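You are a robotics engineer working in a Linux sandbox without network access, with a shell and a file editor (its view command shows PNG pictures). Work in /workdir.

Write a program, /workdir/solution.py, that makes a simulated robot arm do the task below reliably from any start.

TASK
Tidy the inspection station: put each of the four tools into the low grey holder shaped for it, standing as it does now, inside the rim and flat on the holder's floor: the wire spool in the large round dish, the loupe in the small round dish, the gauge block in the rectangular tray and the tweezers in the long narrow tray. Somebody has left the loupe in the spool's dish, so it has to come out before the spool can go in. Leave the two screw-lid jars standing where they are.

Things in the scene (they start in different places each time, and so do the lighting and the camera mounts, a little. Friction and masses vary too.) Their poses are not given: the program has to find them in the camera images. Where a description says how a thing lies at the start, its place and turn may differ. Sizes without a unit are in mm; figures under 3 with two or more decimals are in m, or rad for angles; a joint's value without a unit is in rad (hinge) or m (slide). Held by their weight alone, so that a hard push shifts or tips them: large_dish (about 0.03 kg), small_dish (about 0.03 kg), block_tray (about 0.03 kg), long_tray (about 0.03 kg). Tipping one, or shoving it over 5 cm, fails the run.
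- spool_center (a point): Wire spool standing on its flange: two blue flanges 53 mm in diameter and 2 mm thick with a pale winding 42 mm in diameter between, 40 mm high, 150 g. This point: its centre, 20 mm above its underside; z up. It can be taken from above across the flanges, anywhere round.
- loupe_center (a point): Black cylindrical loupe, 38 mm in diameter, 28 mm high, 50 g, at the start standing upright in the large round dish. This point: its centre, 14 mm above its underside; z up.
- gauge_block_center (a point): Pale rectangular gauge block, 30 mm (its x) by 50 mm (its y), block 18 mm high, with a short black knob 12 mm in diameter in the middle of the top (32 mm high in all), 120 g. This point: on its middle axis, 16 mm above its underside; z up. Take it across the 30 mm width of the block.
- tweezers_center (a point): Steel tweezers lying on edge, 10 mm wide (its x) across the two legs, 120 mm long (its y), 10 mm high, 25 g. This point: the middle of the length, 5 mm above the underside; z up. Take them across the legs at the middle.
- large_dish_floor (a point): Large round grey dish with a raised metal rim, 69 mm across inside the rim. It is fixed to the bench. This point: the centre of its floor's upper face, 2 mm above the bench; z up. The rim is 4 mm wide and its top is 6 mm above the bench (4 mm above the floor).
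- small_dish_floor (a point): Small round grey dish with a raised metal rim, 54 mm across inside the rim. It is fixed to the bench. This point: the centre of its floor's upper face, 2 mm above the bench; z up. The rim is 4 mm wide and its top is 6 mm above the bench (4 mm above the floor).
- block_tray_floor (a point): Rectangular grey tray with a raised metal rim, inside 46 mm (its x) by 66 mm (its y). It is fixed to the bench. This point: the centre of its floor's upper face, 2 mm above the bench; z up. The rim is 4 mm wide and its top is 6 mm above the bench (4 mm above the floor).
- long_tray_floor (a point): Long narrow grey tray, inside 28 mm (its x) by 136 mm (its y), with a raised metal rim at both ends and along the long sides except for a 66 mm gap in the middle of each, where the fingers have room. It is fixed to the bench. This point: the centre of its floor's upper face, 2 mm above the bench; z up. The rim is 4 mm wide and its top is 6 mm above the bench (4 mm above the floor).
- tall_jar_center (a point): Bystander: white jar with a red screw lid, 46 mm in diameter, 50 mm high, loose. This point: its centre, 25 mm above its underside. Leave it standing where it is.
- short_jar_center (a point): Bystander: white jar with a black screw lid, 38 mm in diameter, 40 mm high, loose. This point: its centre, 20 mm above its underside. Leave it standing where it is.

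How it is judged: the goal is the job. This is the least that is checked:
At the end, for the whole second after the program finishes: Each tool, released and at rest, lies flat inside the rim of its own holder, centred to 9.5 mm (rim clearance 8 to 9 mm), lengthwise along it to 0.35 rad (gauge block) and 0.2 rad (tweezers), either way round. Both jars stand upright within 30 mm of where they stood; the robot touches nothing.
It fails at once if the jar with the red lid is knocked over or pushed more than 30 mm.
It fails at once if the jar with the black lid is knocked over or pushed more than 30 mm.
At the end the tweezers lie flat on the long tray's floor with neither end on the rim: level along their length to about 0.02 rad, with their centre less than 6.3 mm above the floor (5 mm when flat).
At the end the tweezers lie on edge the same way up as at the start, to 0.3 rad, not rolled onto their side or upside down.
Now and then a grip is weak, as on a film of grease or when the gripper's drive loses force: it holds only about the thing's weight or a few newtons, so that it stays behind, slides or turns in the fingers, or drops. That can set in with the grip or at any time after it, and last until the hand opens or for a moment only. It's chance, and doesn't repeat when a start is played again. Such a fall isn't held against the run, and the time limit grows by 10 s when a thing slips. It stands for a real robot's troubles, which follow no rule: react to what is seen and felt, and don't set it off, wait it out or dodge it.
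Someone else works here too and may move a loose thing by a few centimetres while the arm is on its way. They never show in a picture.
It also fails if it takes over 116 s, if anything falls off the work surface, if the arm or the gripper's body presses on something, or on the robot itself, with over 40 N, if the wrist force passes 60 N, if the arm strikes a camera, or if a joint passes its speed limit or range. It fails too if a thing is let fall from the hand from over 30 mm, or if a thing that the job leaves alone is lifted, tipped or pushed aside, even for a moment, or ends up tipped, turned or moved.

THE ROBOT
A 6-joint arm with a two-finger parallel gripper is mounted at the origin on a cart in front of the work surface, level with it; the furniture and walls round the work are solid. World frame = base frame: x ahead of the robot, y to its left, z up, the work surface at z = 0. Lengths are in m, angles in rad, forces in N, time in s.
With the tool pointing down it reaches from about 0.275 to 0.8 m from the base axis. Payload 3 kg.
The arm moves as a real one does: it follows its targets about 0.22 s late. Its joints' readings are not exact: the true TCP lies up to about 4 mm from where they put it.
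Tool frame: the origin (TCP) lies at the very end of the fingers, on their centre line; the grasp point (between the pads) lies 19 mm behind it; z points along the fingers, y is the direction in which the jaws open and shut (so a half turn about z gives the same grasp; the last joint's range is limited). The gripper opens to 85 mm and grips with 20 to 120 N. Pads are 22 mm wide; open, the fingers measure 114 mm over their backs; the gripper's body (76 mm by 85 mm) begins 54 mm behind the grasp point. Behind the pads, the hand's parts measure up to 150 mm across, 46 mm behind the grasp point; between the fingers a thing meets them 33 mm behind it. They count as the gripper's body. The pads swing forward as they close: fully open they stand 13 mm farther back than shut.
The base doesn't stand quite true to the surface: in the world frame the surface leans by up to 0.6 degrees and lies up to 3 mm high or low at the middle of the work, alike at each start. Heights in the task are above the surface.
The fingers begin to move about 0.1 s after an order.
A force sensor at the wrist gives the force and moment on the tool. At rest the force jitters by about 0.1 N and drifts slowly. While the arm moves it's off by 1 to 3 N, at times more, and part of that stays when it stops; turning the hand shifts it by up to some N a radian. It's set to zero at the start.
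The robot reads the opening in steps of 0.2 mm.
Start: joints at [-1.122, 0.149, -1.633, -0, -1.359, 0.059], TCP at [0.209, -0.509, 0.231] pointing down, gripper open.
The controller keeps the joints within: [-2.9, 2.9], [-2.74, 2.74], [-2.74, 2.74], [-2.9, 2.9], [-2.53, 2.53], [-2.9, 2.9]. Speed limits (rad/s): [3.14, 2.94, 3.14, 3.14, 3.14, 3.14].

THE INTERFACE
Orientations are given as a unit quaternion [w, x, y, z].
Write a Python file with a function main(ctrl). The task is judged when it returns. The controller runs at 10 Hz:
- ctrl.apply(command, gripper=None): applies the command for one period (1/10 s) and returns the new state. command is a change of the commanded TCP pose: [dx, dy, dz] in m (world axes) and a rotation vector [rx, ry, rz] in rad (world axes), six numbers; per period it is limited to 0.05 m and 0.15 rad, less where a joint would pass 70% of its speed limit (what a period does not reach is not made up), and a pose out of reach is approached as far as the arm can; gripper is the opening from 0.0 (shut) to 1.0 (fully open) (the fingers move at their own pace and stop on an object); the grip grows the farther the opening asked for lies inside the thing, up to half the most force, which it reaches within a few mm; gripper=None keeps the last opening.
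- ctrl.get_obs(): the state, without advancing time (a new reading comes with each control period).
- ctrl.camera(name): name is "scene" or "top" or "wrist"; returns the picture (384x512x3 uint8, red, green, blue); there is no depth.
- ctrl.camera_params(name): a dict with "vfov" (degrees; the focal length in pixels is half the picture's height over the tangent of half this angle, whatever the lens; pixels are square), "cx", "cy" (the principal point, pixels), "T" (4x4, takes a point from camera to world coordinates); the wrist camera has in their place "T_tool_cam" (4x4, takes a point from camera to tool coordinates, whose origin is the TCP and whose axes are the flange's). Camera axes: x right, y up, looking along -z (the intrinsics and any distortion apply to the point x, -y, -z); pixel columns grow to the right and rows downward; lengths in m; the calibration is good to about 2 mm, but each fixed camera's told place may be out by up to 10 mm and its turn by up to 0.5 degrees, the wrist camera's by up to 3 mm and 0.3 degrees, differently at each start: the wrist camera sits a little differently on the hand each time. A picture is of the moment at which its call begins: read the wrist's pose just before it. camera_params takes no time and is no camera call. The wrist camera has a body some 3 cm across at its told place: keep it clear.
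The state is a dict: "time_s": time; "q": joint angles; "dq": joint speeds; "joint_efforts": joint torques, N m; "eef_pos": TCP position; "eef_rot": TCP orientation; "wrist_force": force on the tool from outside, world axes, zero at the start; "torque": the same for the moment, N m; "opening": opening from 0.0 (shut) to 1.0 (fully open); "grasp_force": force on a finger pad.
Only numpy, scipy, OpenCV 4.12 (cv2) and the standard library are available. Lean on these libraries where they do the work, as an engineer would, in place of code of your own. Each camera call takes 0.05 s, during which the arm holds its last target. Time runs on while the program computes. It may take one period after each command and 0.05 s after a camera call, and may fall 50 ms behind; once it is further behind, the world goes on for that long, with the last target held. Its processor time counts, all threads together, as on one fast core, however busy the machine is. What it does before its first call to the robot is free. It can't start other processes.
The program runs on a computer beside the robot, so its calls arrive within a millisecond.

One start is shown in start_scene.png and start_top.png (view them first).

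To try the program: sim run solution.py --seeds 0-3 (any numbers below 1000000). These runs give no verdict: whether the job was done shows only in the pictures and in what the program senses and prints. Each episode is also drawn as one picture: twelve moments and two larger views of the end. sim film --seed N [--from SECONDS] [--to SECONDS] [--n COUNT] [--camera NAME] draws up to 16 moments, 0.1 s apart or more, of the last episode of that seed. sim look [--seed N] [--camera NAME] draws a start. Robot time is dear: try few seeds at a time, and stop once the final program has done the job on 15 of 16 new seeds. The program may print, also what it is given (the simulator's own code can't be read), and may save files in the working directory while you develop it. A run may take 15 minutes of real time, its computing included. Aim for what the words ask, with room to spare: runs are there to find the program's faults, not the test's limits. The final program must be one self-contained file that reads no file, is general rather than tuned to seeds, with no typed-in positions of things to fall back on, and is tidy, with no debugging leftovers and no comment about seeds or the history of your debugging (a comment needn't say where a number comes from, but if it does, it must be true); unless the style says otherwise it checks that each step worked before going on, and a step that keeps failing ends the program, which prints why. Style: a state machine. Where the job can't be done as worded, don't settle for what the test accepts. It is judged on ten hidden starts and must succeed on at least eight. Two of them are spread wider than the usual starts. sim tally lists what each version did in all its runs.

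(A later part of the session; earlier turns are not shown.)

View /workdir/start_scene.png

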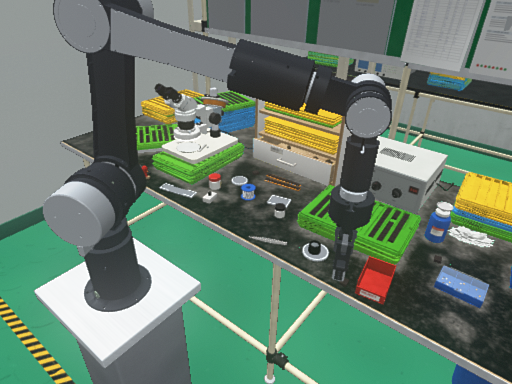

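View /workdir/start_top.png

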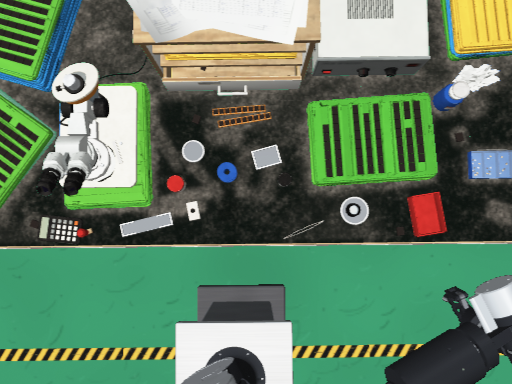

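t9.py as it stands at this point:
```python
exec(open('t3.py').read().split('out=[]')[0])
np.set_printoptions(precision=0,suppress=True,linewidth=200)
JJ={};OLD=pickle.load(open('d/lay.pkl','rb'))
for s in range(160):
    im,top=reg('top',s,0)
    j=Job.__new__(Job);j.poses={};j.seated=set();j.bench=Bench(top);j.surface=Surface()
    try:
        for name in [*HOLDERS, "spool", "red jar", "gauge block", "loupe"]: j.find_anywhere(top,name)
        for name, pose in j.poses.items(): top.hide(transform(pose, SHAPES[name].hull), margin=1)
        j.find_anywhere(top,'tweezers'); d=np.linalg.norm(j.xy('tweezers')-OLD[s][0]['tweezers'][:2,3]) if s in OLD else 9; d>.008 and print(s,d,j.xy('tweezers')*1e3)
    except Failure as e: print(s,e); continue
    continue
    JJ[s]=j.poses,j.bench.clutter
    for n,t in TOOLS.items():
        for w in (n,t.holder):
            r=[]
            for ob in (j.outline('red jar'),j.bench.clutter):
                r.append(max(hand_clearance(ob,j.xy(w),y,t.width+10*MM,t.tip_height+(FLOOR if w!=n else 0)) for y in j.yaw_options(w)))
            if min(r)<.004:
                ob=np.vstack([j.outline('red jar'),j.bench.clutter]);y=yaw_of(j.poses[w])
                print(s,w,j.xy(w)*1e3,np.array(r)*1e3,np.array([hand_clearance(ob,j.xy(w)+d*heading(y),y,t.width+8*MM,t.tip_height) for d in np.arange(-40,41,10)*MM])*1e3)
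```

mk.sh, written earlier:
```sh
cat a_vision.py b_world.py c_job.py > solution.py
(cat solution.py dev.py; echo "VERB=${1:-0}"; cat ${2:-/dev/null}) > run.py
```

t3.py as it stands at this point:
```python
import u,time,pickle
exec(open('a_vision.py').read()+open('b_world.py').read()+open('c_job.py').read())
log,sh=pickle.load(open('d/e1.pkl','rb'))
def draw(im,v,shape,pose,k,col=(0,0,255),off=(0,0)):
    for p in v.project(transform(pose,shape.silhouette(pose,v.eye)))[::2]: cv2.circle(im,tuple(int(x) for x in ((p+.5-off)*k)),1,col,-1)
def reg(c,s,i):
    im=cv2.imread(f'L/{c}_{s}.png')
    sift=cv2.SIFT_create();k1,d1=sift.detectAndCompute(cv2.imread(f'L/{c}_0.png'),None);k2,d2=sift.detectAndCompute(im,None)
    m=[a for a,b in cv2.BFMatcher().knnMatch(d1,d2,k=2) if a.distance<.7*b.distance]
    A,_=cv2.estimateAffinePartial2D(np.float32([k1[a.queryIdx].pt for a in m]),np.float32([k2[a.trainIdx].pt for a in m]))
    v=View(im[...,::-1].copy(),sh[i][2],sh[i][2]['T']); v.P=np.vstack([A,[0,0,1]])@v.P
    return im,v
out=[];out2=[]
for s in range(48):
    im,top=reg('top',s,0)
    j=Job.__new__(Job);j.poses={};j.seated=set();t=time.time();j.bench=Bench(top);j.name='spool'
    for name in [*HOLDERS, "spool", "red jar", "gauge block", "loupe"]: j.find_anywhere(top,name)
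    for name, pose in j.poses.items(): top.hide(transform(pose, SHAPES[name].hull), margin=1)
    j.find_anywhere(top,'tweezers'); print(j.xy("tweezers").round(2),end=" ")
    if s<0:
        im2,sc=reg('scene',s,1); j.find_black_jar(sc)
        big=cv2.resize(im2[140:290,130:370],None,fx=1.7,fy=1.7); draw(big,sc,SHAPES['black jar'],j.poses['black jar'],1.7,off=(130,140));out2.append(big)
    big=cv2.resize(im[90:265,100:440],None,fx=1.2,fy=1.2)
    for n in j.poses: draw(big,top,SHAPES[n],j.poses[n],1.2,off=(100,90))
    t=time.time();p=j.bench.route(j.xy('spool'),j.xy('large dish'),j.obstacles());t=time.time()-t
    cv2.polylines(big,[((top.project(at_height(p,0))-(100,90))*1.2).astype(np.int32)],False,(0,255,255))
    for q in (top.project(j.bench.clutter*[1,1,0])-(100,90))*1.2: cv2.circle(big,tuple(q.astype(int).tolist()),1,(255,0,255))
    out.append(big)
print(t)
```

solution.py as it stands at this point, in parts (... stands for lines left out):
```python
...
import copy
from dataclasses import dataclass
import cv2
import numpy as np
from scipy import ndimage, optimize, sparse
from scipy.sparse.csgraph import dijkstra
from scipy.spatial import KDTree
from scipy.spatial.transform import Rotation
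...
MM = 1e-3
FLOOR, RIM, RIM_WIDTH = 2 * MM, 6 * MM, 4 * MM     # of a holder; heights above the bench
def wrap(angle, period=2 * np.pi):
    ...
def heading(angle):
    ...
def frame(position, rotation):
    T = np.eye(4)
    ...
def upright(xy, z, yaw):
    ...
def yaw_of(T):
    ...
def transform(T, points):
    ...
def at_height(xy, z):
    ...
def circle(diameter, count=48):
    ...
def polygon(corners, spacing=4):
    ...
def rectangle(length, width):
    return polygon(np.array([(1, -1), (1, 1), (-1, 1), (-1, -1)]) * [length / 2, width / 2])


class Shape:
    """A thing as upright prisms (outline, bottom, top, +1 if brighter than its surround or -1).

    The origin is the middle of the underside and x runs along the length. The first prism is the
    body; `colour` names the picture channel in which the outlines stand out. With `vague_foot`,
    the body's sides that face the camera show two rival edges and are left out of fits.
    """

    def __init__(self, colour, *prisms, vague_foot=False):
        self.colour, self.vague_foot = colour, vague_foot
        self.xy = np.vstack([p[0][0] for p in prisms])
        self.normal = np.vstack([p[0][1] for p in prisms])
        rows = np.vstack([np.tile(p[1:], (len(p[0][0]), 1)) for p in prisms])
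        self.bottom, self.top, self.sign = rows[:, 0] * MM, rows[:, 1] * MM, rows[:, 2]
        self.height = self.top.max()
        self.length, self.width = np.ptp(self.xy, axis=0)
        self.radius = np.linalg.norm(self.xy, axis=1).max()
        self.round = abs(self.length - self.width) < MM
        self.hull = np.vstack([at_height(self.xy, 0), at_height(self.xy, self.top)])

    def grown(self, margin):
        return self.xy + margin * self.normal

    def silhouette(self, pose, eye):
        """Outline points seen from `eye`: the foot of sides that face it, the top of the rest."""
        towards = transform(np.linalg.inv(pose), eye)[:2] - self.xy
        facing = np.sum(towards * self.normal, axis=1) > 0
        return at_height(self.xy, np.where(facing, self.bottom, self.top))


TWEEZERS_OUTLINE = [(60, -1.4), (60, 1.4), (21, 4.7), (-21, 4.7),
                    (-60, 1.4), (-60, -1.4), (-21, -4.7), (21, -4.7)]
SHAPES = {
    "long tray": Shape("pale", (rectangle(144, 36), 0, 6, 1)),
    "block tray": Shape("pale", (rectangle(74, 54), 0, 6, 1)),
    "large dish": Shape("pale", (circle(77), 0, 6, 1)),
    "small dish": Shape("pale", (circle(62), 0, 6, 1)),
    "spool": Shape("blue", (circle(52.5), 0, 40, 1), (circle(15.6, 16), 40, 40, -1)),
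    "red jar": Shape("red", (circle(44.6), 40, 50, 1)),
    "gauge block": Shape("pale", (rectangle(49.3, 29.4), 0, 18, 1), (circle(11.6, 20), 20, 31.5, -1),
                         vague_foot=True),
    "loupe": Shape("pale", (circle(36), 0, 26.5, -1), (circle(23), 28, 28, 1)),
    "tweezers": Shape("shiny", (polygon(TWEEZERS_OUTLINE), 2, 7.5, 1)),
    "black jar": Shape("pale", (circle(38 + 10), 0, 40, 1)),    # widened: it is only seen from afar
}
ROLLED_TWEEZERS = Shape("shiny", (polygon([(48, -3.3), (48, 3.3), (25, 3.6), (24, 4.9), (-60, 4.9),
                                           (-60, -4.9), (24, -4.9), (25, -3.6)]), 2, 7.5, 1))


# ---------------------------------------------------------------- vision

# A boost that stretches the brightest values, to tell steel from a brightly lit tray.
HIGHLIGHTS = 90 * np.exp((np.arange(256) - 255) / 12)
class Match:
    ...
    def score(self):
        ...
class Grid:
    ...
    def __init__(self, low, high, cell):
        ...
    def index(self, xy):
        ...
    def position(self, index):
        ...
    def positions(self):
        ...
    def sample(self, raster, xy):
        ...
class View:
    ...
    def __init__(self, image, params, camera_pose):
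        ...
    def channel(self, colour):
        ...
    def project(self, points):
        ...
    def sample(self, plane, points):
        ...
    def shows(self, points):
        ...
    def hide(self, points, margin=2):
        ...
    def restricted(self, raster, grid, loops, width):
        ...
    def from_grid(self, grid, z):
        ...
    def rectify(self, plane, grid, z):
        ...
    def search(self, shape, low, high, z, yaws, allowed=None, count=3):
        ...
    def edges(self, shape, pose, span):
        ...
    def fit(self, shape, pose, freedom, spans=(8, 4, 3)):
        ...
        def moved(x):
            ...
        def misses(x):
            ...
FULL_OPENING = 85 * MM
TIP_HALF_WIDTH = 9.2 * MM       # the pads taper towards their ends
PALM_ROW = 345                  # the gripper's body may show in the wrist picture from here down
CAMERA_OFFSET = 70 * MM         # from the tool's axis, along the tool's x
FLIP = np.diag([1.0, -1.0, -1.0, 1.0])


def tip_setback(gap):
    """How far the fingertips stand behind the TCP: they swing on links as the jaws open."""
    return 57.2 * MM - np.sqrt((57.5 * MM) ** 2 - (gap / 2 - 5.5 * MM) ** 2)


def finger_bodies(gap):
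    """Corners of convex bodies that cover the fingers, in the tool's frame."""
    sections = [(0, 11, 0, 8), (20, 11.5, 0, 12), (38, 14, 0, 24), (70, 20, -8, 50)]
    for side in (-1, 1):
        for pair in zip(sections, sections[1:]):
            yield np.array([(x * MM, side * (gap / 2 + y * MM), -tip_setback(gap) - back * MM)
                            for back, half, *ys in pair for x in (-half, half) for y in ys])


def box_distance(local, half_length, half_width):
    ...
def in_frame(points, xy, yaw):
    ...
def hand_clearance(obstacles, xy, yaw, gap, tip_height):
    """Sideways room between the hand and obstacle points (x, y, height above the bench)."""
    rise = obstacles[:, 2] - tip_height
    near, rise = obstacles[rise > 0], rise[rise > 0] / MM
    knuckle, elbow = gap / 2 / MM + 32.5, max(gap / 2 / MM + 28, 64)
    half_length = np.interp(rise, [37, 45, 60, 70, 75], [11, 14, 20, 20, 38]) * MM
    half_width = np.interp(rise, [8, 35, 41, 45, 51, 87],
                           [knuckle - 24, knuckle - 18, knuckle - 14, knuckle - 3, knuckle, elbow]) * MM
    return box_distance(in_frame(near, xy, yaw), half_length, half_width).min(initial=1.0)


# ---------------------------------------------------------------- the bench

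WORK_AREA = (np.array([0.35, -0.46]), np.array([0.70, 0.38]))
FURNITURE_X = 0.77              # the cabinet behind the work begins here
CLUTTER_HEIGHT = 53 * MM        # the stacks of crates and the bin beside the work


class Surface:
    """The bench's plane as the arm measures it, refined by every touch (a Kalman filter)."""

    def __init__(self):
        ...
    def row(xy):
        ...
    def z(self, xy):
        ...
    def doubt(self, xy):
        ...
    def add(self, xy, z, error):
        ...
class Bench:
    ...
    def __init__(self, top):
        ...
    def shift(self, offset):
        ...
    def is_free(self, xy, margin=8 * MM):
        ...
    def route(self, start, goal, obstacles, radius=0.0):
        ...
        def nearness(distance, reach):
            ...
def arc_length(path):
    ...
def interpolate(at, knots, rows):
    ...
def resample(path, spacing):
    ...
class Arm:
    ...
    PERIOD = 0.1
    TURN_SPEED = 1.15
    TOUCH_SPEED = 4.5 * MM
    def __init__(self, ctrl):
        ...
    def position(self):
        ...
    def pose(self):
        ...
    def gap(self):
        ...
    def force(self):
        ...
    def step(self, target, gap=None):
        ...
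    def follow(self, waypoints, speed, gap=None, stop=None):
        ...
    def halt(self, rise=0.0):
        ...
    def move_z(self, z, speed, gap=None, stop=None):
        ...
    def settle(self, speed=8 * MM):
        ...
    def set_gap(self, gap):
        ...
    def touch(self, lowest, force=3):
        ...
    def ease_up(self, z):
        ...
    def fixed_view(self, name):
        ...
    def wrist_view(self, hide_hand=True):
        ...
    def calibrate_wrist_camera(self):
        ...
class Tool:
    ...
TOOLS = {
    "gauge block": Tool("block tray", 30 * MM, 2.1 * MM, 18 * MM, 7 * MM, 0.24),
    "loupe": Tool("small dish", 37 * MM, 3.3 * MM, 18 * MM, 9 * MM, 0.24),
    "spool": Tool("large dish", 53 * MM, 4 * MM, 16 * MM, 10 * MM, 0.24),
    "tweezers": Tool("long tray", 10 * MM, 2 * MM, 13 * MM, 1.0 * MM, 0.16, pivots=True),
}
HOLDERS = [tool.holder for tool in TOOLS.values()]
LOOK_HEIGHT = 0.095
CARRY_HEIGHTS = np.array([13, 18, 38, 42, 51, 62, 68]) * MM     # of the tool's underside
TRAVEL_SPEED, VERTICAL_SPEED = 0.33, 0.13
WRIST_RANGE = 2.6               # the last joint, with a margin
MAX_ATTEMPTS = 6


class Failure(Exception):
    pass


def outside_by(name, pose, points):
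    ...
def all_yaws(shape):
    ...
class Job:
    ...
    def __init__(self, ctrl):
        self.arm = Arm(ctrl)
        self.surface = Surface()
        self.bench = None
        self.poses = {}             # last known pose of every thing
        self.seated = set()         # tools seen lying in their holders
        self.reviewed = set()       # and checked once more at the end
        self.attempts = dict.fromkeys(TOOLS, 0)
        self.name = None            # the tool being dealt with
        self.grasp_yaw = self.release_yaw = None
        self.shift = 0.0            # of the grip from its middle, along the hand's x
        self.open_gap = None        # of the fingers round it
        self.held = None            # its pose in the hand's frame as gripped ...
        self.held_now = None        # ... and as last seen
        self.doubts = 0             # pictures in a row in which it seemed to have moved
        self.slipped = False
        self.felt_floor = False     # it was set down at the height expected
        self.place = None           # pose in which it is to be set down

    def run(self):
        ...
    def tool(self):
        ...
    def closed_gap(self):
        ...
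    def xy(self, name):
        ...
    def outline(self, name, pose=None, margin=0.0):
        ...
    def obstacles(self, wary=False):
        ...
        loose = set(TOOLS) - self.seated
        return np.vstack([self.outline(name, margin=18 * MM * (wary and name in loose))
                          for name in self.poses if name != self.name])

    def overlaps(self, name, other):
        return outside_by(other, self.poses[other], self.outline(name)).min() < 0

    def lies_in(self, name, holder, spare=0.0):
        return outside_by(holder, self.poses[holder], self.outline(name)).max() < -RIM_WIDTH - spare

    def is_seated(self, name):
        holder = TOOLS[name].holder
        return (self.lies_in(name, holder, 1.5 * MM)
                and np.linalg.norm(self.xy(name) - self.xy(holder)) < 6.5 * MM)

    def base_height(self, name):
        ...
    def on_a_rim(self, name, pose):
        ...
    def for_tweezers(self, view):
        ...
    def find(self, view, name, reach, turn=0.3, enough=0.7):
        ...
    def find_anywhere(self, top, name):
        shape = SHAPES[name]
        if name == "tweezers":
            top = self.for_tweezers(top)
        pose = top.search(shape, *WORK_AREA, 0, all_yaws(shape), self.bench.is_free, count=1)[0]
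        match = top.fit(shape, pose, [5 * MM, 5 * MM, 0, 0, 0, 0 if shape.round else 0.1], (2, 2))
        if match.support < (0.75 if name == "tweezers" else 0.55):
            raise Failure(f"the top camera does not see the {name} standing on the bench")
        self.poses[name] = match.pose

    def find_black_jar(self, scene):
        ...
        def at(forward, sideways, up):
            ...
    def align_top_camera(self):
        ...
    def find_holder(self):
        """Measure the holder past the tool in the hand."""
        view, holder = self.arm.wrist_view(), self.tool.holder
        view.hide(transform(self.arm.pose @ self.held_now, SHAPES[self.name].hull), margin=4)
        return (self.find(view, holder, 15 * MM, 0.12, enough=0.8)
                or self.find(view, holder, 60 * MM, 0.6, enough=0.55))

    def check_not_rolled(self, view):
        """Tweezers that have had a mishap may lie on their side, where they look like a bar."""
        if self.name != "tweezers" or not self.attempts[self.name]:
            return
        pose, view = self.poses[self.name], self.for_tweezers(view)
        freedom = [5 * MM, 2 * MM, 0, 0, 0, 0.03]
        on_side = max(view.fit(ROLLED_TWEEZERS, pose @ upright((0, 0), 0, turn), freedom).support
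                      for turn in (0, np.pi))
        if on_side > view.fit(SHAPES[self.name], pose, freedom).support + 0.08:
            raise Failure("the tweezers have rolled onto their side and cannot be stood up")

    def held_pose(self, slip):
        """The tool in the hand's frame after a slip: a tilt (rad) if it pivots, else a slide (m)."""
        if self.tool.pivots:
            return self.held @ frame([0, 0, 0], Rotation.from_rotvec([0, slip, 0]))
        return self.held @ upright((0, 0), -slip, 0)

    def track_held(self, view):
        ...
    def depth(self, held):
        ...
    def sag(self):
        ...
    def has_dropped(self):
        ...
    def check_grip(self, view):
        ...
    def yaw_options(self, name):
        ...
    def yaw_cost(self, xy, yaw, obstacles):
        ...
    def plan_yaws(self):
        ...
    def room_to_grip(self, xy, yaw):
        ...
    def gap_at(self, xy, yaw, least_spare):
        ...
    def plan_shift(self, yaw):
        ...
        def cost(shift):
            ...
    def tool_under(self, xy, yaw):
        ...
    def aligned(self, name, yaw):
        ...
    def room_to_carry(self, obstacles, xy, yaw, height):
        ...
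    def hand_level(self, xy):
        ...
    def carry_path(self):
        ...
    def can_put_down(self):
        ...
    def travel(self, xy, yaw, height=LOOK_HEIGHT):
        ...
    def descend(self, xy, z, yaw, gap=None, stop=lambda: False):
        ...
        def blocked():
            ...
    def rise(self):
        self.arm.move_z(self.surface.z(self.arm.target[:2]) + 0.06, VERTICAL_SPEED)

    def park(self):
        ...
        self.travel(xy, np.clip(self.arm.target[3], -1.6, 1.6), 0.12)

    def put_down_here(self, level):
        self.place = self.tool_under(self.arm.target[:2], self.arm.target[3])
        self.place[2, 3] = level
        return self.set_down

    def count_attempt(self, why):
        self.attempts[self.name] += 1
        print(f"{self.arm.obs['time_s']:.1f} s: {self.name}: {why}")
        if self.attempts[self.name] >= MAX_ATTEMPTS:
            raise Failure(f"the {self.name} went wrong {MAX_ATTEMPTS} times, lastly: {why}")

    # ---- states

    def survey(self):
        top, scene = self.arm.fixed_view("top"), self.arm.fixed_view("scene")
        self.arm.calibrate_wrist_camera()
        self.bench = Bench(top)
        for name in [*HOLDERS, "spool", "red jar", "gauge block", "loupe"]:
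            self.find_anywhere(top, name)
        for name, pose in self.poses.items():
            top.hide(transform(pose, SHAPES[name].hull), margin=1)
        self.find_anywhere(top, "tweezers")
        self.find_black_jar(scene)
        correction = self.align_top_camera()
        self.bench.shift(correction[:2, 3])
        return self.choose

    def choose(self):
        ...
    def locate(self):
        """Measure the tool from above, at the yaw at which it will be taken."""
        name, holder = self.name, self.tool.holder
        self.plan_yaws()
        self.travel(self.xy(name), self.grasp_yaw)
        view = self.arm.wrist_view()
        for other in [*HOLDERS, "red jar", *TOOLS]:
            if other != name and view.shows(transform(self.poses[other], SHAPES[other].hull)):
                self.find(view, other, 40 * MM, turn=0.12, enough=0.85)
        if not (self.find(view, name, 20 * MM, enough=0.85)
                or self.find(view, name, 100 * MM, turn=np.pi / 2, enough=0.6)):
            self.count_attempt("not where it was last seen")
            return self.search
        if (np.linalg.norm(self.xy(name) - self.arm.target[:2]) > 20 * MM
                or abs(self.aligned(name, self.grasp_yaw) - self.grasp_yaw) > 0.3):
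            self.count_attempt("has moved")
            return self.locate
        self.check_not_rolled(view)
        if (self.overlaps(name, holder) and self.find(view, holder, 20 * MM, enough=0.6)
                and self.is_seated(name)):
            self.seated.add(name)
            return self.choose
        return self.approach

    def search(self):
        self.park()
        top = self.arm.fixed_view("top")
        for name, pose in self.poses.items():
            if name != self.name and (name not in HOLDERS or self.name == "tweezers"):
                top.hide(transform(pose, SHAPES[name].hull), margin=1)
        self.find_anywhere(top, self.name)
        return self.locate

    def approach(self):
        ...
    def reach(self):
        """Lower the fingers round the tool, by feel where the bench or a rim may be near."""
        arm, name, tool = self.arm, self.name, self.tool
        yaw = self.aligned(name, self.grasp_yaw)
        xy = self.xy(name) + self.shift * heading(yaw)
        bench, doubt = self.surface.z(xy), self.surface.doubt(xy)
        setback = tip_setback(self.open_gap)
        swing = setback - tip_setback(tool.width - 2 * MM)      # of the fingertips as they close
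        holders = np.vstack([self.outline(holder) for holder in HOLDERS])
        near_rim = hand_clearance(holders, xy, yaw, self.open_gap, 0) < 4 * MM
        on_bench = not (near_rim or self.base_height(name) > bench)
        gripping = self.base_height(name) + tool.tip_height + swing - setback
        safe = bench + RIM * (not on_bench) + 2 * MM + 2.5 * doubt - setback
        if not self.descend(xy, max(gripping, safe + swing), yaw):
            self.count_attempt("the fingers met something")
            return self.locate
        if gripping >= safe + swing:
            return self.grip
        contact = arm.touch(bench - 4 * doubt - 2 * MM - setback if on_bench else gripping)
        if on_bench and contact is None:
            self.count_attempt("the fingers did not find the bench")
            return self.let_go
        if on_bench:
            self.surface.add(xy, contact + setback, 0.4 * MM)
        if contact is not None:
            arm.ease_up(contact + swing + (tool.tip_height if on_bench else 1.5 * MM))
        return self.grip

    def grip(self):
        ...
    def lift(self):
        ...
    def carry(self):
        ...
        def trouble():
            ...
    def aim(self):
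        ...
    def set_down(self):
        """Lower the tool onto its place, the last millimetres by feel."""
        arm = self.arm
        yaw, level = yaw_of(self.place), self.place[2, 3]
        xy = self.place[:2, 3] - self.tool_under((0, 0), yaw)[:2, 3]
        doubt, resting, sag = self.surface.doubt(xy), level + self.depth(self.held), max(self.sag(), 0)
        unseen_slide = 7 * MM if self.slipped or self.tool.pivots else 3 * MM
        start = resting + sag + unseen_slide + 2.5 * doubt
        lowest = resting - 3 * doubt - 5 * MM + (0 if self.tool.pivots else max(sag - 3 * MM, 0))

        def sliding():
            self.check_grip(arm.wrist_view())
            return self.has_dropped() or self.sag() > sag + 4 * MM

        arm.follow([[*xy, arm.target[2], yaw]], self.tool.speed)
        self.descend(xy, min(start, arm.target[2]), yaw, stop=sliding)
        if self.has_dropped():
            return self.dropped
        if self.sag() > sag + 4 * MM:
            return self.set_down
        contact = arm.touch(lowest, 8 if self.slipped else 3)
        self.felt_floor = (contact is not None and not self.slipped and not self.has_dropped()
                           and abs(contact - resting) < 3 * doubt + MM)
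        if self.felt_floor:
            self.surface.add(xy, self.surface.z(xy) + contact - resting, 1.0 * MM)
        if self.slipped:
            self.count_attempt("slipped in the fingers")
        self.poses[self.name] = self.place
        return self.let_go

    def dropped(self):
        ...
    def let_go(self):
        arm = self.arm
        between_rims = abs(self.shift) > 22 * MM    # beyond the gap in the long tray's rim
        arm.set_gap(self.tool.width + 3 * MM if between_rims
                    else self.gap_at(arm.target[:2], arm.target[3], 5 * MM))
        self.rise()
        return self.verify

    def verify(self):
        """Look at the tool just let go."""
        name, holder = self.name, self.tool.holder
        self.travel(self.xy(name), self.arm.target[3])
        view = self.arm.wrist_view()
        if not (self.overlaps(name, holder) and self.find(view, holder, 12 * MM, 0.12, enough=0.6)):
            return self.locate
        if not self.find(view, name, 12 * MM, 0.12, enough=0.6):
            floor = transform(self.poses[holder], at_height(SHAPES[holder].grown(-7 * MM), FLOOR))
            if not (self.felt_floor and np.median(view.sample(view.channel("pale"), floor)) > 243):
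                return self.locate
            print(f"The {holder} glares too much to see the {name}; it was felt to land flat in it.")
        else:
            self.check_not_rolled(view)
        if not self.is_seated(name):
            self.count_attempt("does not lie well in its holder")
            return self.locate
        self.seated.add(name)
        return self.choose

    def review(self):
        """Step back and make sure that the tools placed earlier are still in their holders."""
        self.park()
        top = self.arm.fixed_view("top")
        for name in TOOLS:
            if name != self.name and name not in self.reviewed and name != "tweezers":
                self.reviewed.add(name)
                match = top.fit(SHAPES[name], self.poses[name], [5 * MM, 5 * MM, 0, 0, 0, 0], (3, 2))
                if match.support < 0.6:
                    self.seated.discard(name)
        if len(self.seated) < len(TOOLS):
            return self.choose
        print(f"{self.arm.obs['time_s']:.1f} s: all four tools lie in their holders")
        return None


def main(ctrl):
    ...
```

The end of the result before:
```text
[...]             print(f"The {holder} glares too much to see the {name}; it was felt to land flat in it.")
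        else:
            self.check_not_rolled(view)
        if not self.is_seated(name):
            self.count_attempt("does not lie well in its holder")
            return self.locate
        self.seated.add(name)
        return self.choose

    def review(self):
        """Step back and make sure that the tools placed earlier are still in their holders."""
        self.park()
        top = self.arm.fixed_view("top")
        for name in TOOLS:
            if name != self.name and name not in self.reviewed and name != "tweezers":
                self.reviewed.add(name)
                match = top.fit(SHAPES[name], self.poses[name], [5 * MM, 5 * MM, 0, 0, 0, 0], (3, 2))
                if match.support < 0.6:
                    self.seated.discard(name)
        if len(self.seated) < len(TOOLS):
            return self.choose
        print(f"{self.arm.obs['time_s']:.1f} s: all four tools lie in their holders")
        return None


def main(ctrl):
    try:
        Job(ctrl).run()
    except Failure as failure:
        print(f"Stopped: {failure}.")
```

```bash
cd /workdir; python3 - <<'E'
def sub(s,a,b):
    assert a in s, a
    return s.replace(a,b)
s=open('b_world.py').read()
s=sub(s,"np.array([0.70, 0.38]))","np.array([0.735, 0.38]))")
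s=sub(s,"the cabinet behind the work begins here","the cabinet behind the work begins here\nHAND_X = 0.70                   # and the open hand must stay this side of here")
s=sub(s,'''    half_length = np.interp(rise, [37, 45, 60, 70, 75], [11, 14, 20, 20, 38]) * MM
    half_width = np.interp(rise, [8, 35, 41, 45, 51, 87],
                           [knuckle - 24, knuckle - 18, knuckle - 14, knuckle - 3, knuckle, elbow]) * MM
    return box_distance(in_frame(near, xy, yaw), half_length, half_width).min(initial=1.0)''','''    half_length = np.interp(rise, [37, 45, 60, 70, 75], [11, 14, 20, 20, 38])
    half_width = np.interp(rise, [8, 35, 41, 45, 51, 87],
                           [knuckle - 24, knuckle - 18, knuckle - 14, knuckle - 3, knuckle, elbow])
    return box_distance(in_frame(near, xy, yaw), half_length * MM, half_width * MM).min(initial=1.0)''')
open('b_world.py','w').write(s)
s=open('a_vision.py').read()
s=sub(s,"    # widened: it is only seen from afar","    # widened: only seen from afar")
s=sub(s,"ROLLED_TWEEZERS =","# The tweezers lying on their side, less their fine tip.\nROLLED_TWEEZERS =")
open('a_vision.py','w').write(s)
s=open('c_job.py').read()
s=sub(s,'''        pose = top.search(shape, *WORK_AREA, 0, all_yaws(shape), self.bench.is_free, count=1)[0]
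''','''        low, high = WORK_AREA
        high = np.array([HAND_X, high[1]]) if name in TOOLS else high
        pose = top.search(shape, low, high, 0, all_yaws(shape), self.bench.is_free, count=1)[0]
''')
s=sub(s,"        self.arm.move_z(self.surface.z(self.arm.target[:2]) + 0.06, VERTICAL_SPEED)","        target = self.arm.target\n        self.arm.move_z(max(target[2], self.surface.z(target[:2]) + 0.06), VERTICAL_SPEED)")
s=sub(s,"MAX_ATTEMPTS = 6","MAX_SETBACKS = 10               # for each tool")
s=s.replace("MAX_ATTEMPTS","MAX_SETBACKS").replace("count_attempt","setback").replace("self.attempts","self.setbacks")
s=sub(s,"        setback = tip_setback(self.open_gap)\n        swing = setback - ","        retracted = tip_setback(self.open_gap)\n        swing = retracted - ")
s=s.replace("swing - setback","swing - retracted").replace("doubt - setback","doubt - retracted").replace("MM - setback","MM - retracted").replace("contact + setback","contact + retracted")
s=s.replace("tip_setback","tip_retraction")
a=s.index("    def verify("); b=s.index("\n\ndef main")
s=s[:a]+'''    def verify(self):
        """Look at the tool just let go."""
        name, holder = self.name, self.tool.holder
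        self.travel(self.xy(name), self.arm.target[3])
        view = self.arm.wrist_view()
        known = self.overlaps(name, holder) and self.find(view, holder, 12 * MM, 0.12, enough=0.6)
        if known and self.find(view, name, 12 * MM, 0.12, enough=0.6):
            self.check_not_rolled(view)
        elif known and self.felt_floor and self.glares(view, holder):
            print(f"The {holder} glares too much to see the {name}; going by the touch alone.")
        else:
            known = False
        if not (known and self.is_seated(name)):
            self.setback("not in its holder yet")
            return self.locate
        self.seated.add(name)
        return self.choose

    def review(self):
        """Step back and look whether the tools that the top camera can make out are still there."""
        self.park()
        top = self.arm.fixed_view("top")
        for name in set(TOOLS) - self.reviewed - {"tweezers"}:
            self.reviewed.add(name)
            match = top.fit(SHAPES[name], self.poses[name], [5 * MM, 5 * MM, 0, 0, 0, 0], (3, 2))
            if match.support < 0.6:
                self.seated.discard(name)
        if len(self.seated) < len(TOOLS):
            return self.choose
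        print(f"{self.arm.obs['time_s']:.1f} s: all four tools lie in their holders")
        return None
'''+s[b:]
s=sub(s,'''    def check_not_rolled(''','''    def glares(self, view, holder):
        floor = transform(self.poses[holder], at_height(SHAPES[holder].grown(-7 * MM), FLOOR))
        return np.median(view.sample(view.channel("pale"), floor)) > 243

    def check_not_rolled(''')
s=sub(s,"        doubt, resting, sag = self.surface.doubt(xy), level + self.depth(self.held), max(self.sag(), 0)\n","        doubt, resting = self.surface.doubt(xy), level + self.depth(self.held)\n        sag = max(self.sag(), 0)\n")
s=sub(s,"The tool in the hand's frame after a slip: a tilt (rad) if it pivots, else a slide (m).","The tool in the hand's frame after a slip: a tilt if it pivots, else a slide.")
s=sub(s,"    def search(self):\n",'    def search(self):\n        """Step back and look for a lost tool with the top camera."""\n')
s=sub(s,"    def survey(self):\n",'    def survey(self):\n        """Map the bench and everything on it."""\n')
s=sub(s,'''    def lies_in(self, name, holder, spare=0.0):
        return outside_by(holder, self.poses[holder], self.outline(name)).max() < -RIM_WIDTH - spare

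''','')
s=sub(s,'''        return (self.lies_in(name, holder, 1.5 * MM)
                and np.linalg.norm(self.xy(name) - self.xy(holder)) < 6.5 * MM)''','''        room = -outside_by(holder, self.poses[holder], self.outline(name)).max() - RIM_WIDTH
        return room > 1.5 * MM and np.linalg.norm(self.xy(name) - self.xy(holder)) < 6.5 * MM''')
open('c_job.py','w').write(s)
E
sed -i 's/tip_setback/tip_retraction/g' b_world.py dev.py; sh mk.sh 0; awk 'length>100{print FNR": "$0}' solution.py; wc -l solution.py; grep -n 'setback' solution.py | grep -v 'self.setback'; python3 t9.py
sed -i 's/range(48)/range(24)/; s/if s<0/if s<24/; s/print(j.xy("tweezers").round(2),end=" ")/pass/' t3.py; echo "cv2.imwrite('m2.png',np.vstack([np.hstack(out2[i:i+4]) for i in range(0,24,4)]))" >> t3.py; python3 t3.py
sim run solution.py --seeds 1000-1003
```

View /workdir/m2.png

```text
117:     "gauge block": Shape("pale", (rectangle(49.3, 29.4), 0, 18, 1), (circle(11.6, 20), 20, 31.5, -1),
1076:         swing = retracted - tip_retraction(tool.width - 2 * MM)      # of the fingertips as they close
1253 solution.py
985:    def setback(self, why):
94 9 [ 381. -190.]
0.008123397827148438
seed 1000: ran (64.48 s, 1.43 s of it while the program computed)
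  peaks (forces smoothed over 0.04 s; joint_speed as a share of its limit): {'wrist_N': 24.24, 'joint_speed': 0.4}; upsets: ['spool was moved 30 mm at 2.6 s']
  printed:
    63.1 s: all four tools lie in their holders
seed 1001: ran (69.53 s, 1.48 s of it while the program computed)
  peaks (forces smoothed over 0.04 s; joint_speed as a share of its limit): {'wrist_N': 23.58, 'joint_speed': 0.31}; upsets: ['spool was moved 31 mm at 21.4 s']
  printed:
    39.5 s: spool: has moved
    68.2 s: all four tools lie in their holders
seed 1002: ran (80.35 s, 1.35 s of it while the program computed)
  peaks (forces smoothed over 0.04 s; joint_speed as a share of its limit): {'wrist_N': 38.07, 'joint_speed': 0.27}
  printed:
    30.9 s: loupe: slipped in the fingers
    32.8 s: loupe: not in its holder yet
    79.0 s: all four tools lie in their holders
seed 1003: ran (67.93 s, 1.33 s of it while the program computed)
  peaks (forces smoothed over 0.04 s; joint_speed as a share of its limit): {'wrist_N': 19.29, 'joint_speed': 0.44}; upsets: ['spool was moved 34 mm at 4.4 s']
  printed:
    37.1 s: spool: has moved
    66.6 s: all four tools lie in their holders
seed 1000 drawn, picture: /workdir/pics/film_48_1000.png
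seed 1001 drawn, picture: /workdir/pics/film_48_1001.png
seed 1002 drawn, picture: /workdir/pics/film_48_1002.png
seed 1003 drawn, picture: /workdir/pics/film_48_1003.png
4 run
```

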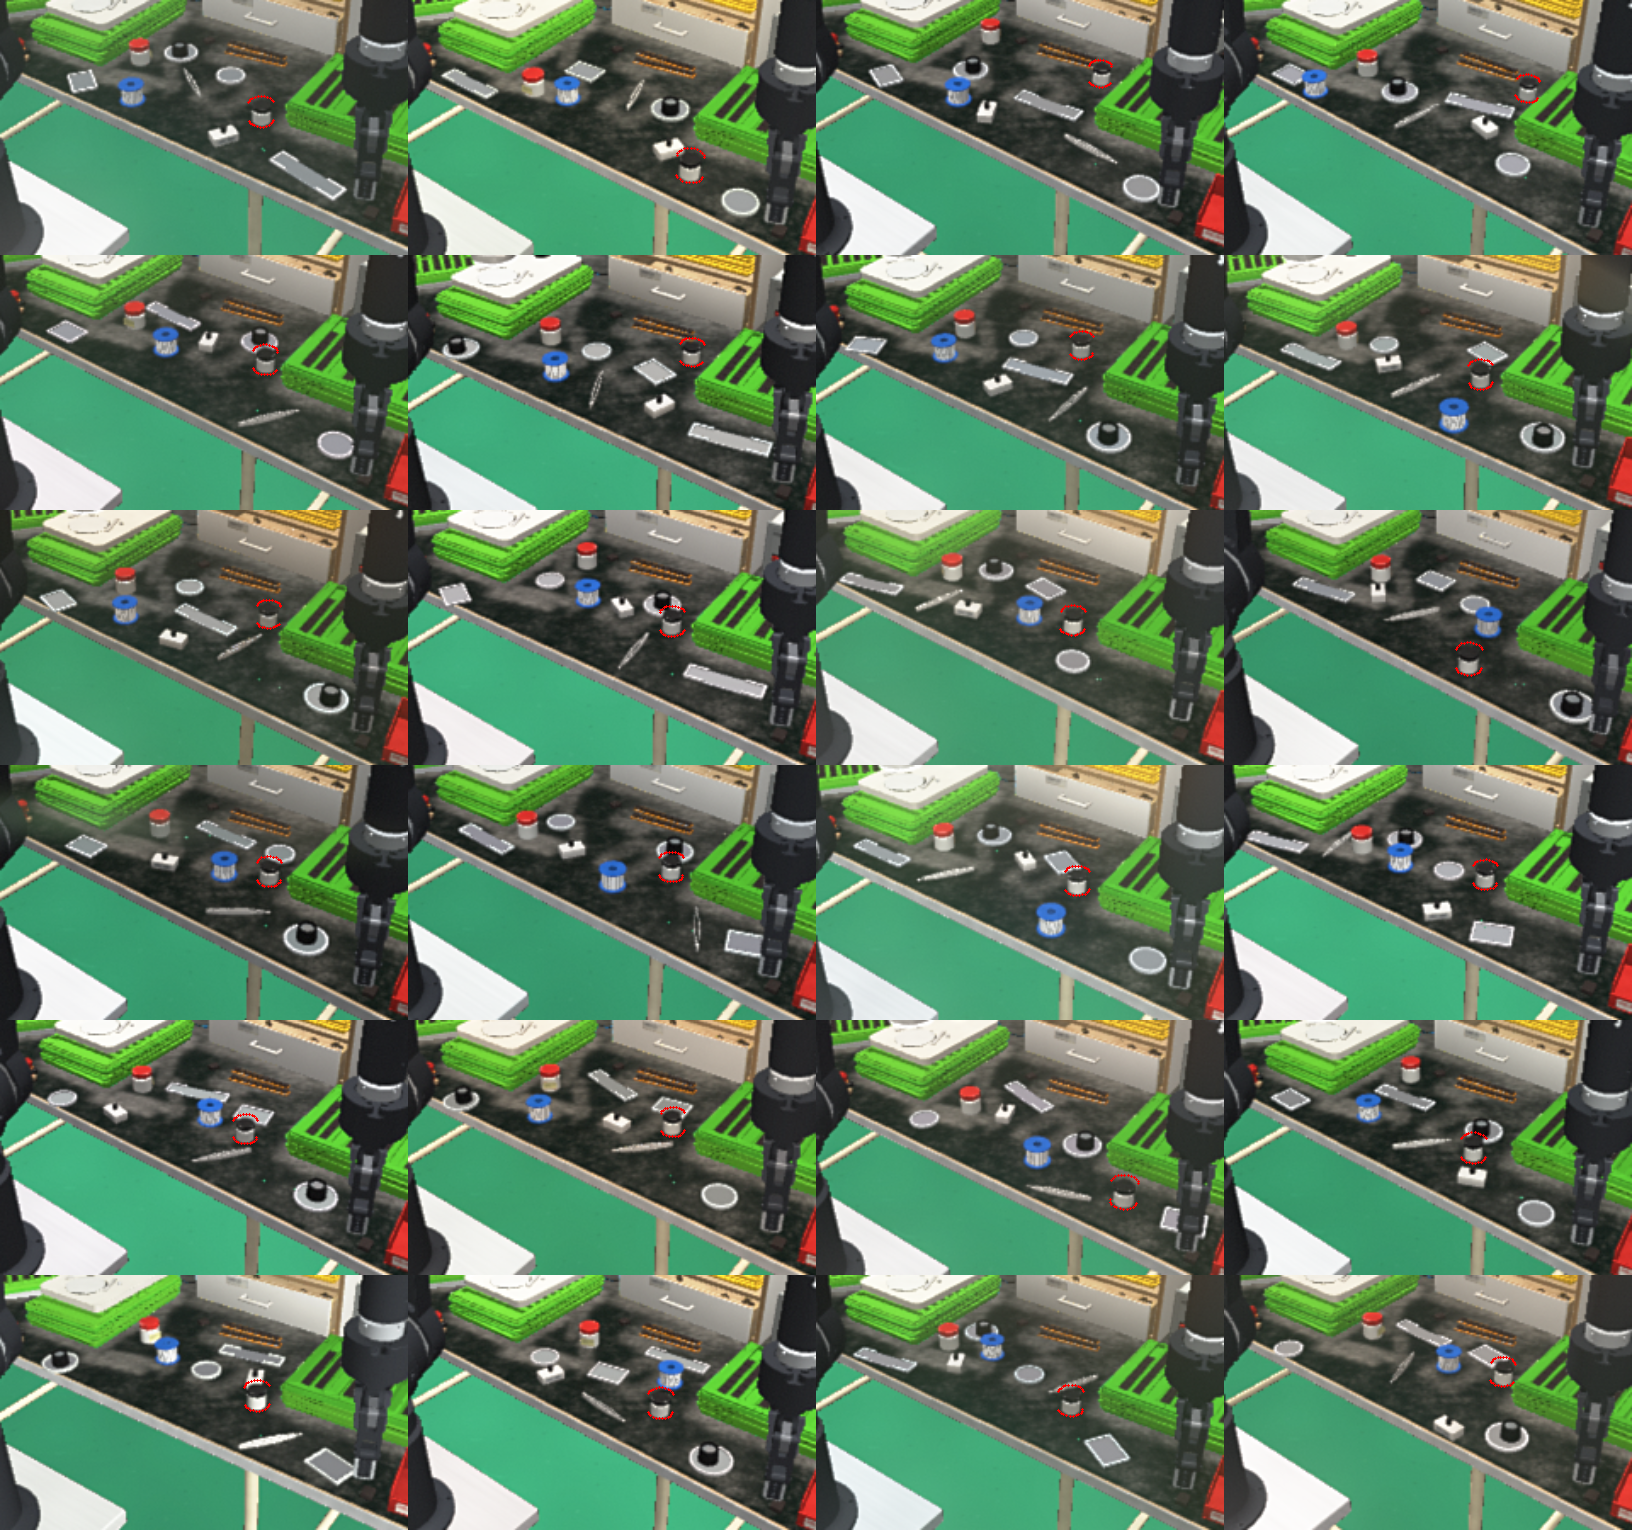

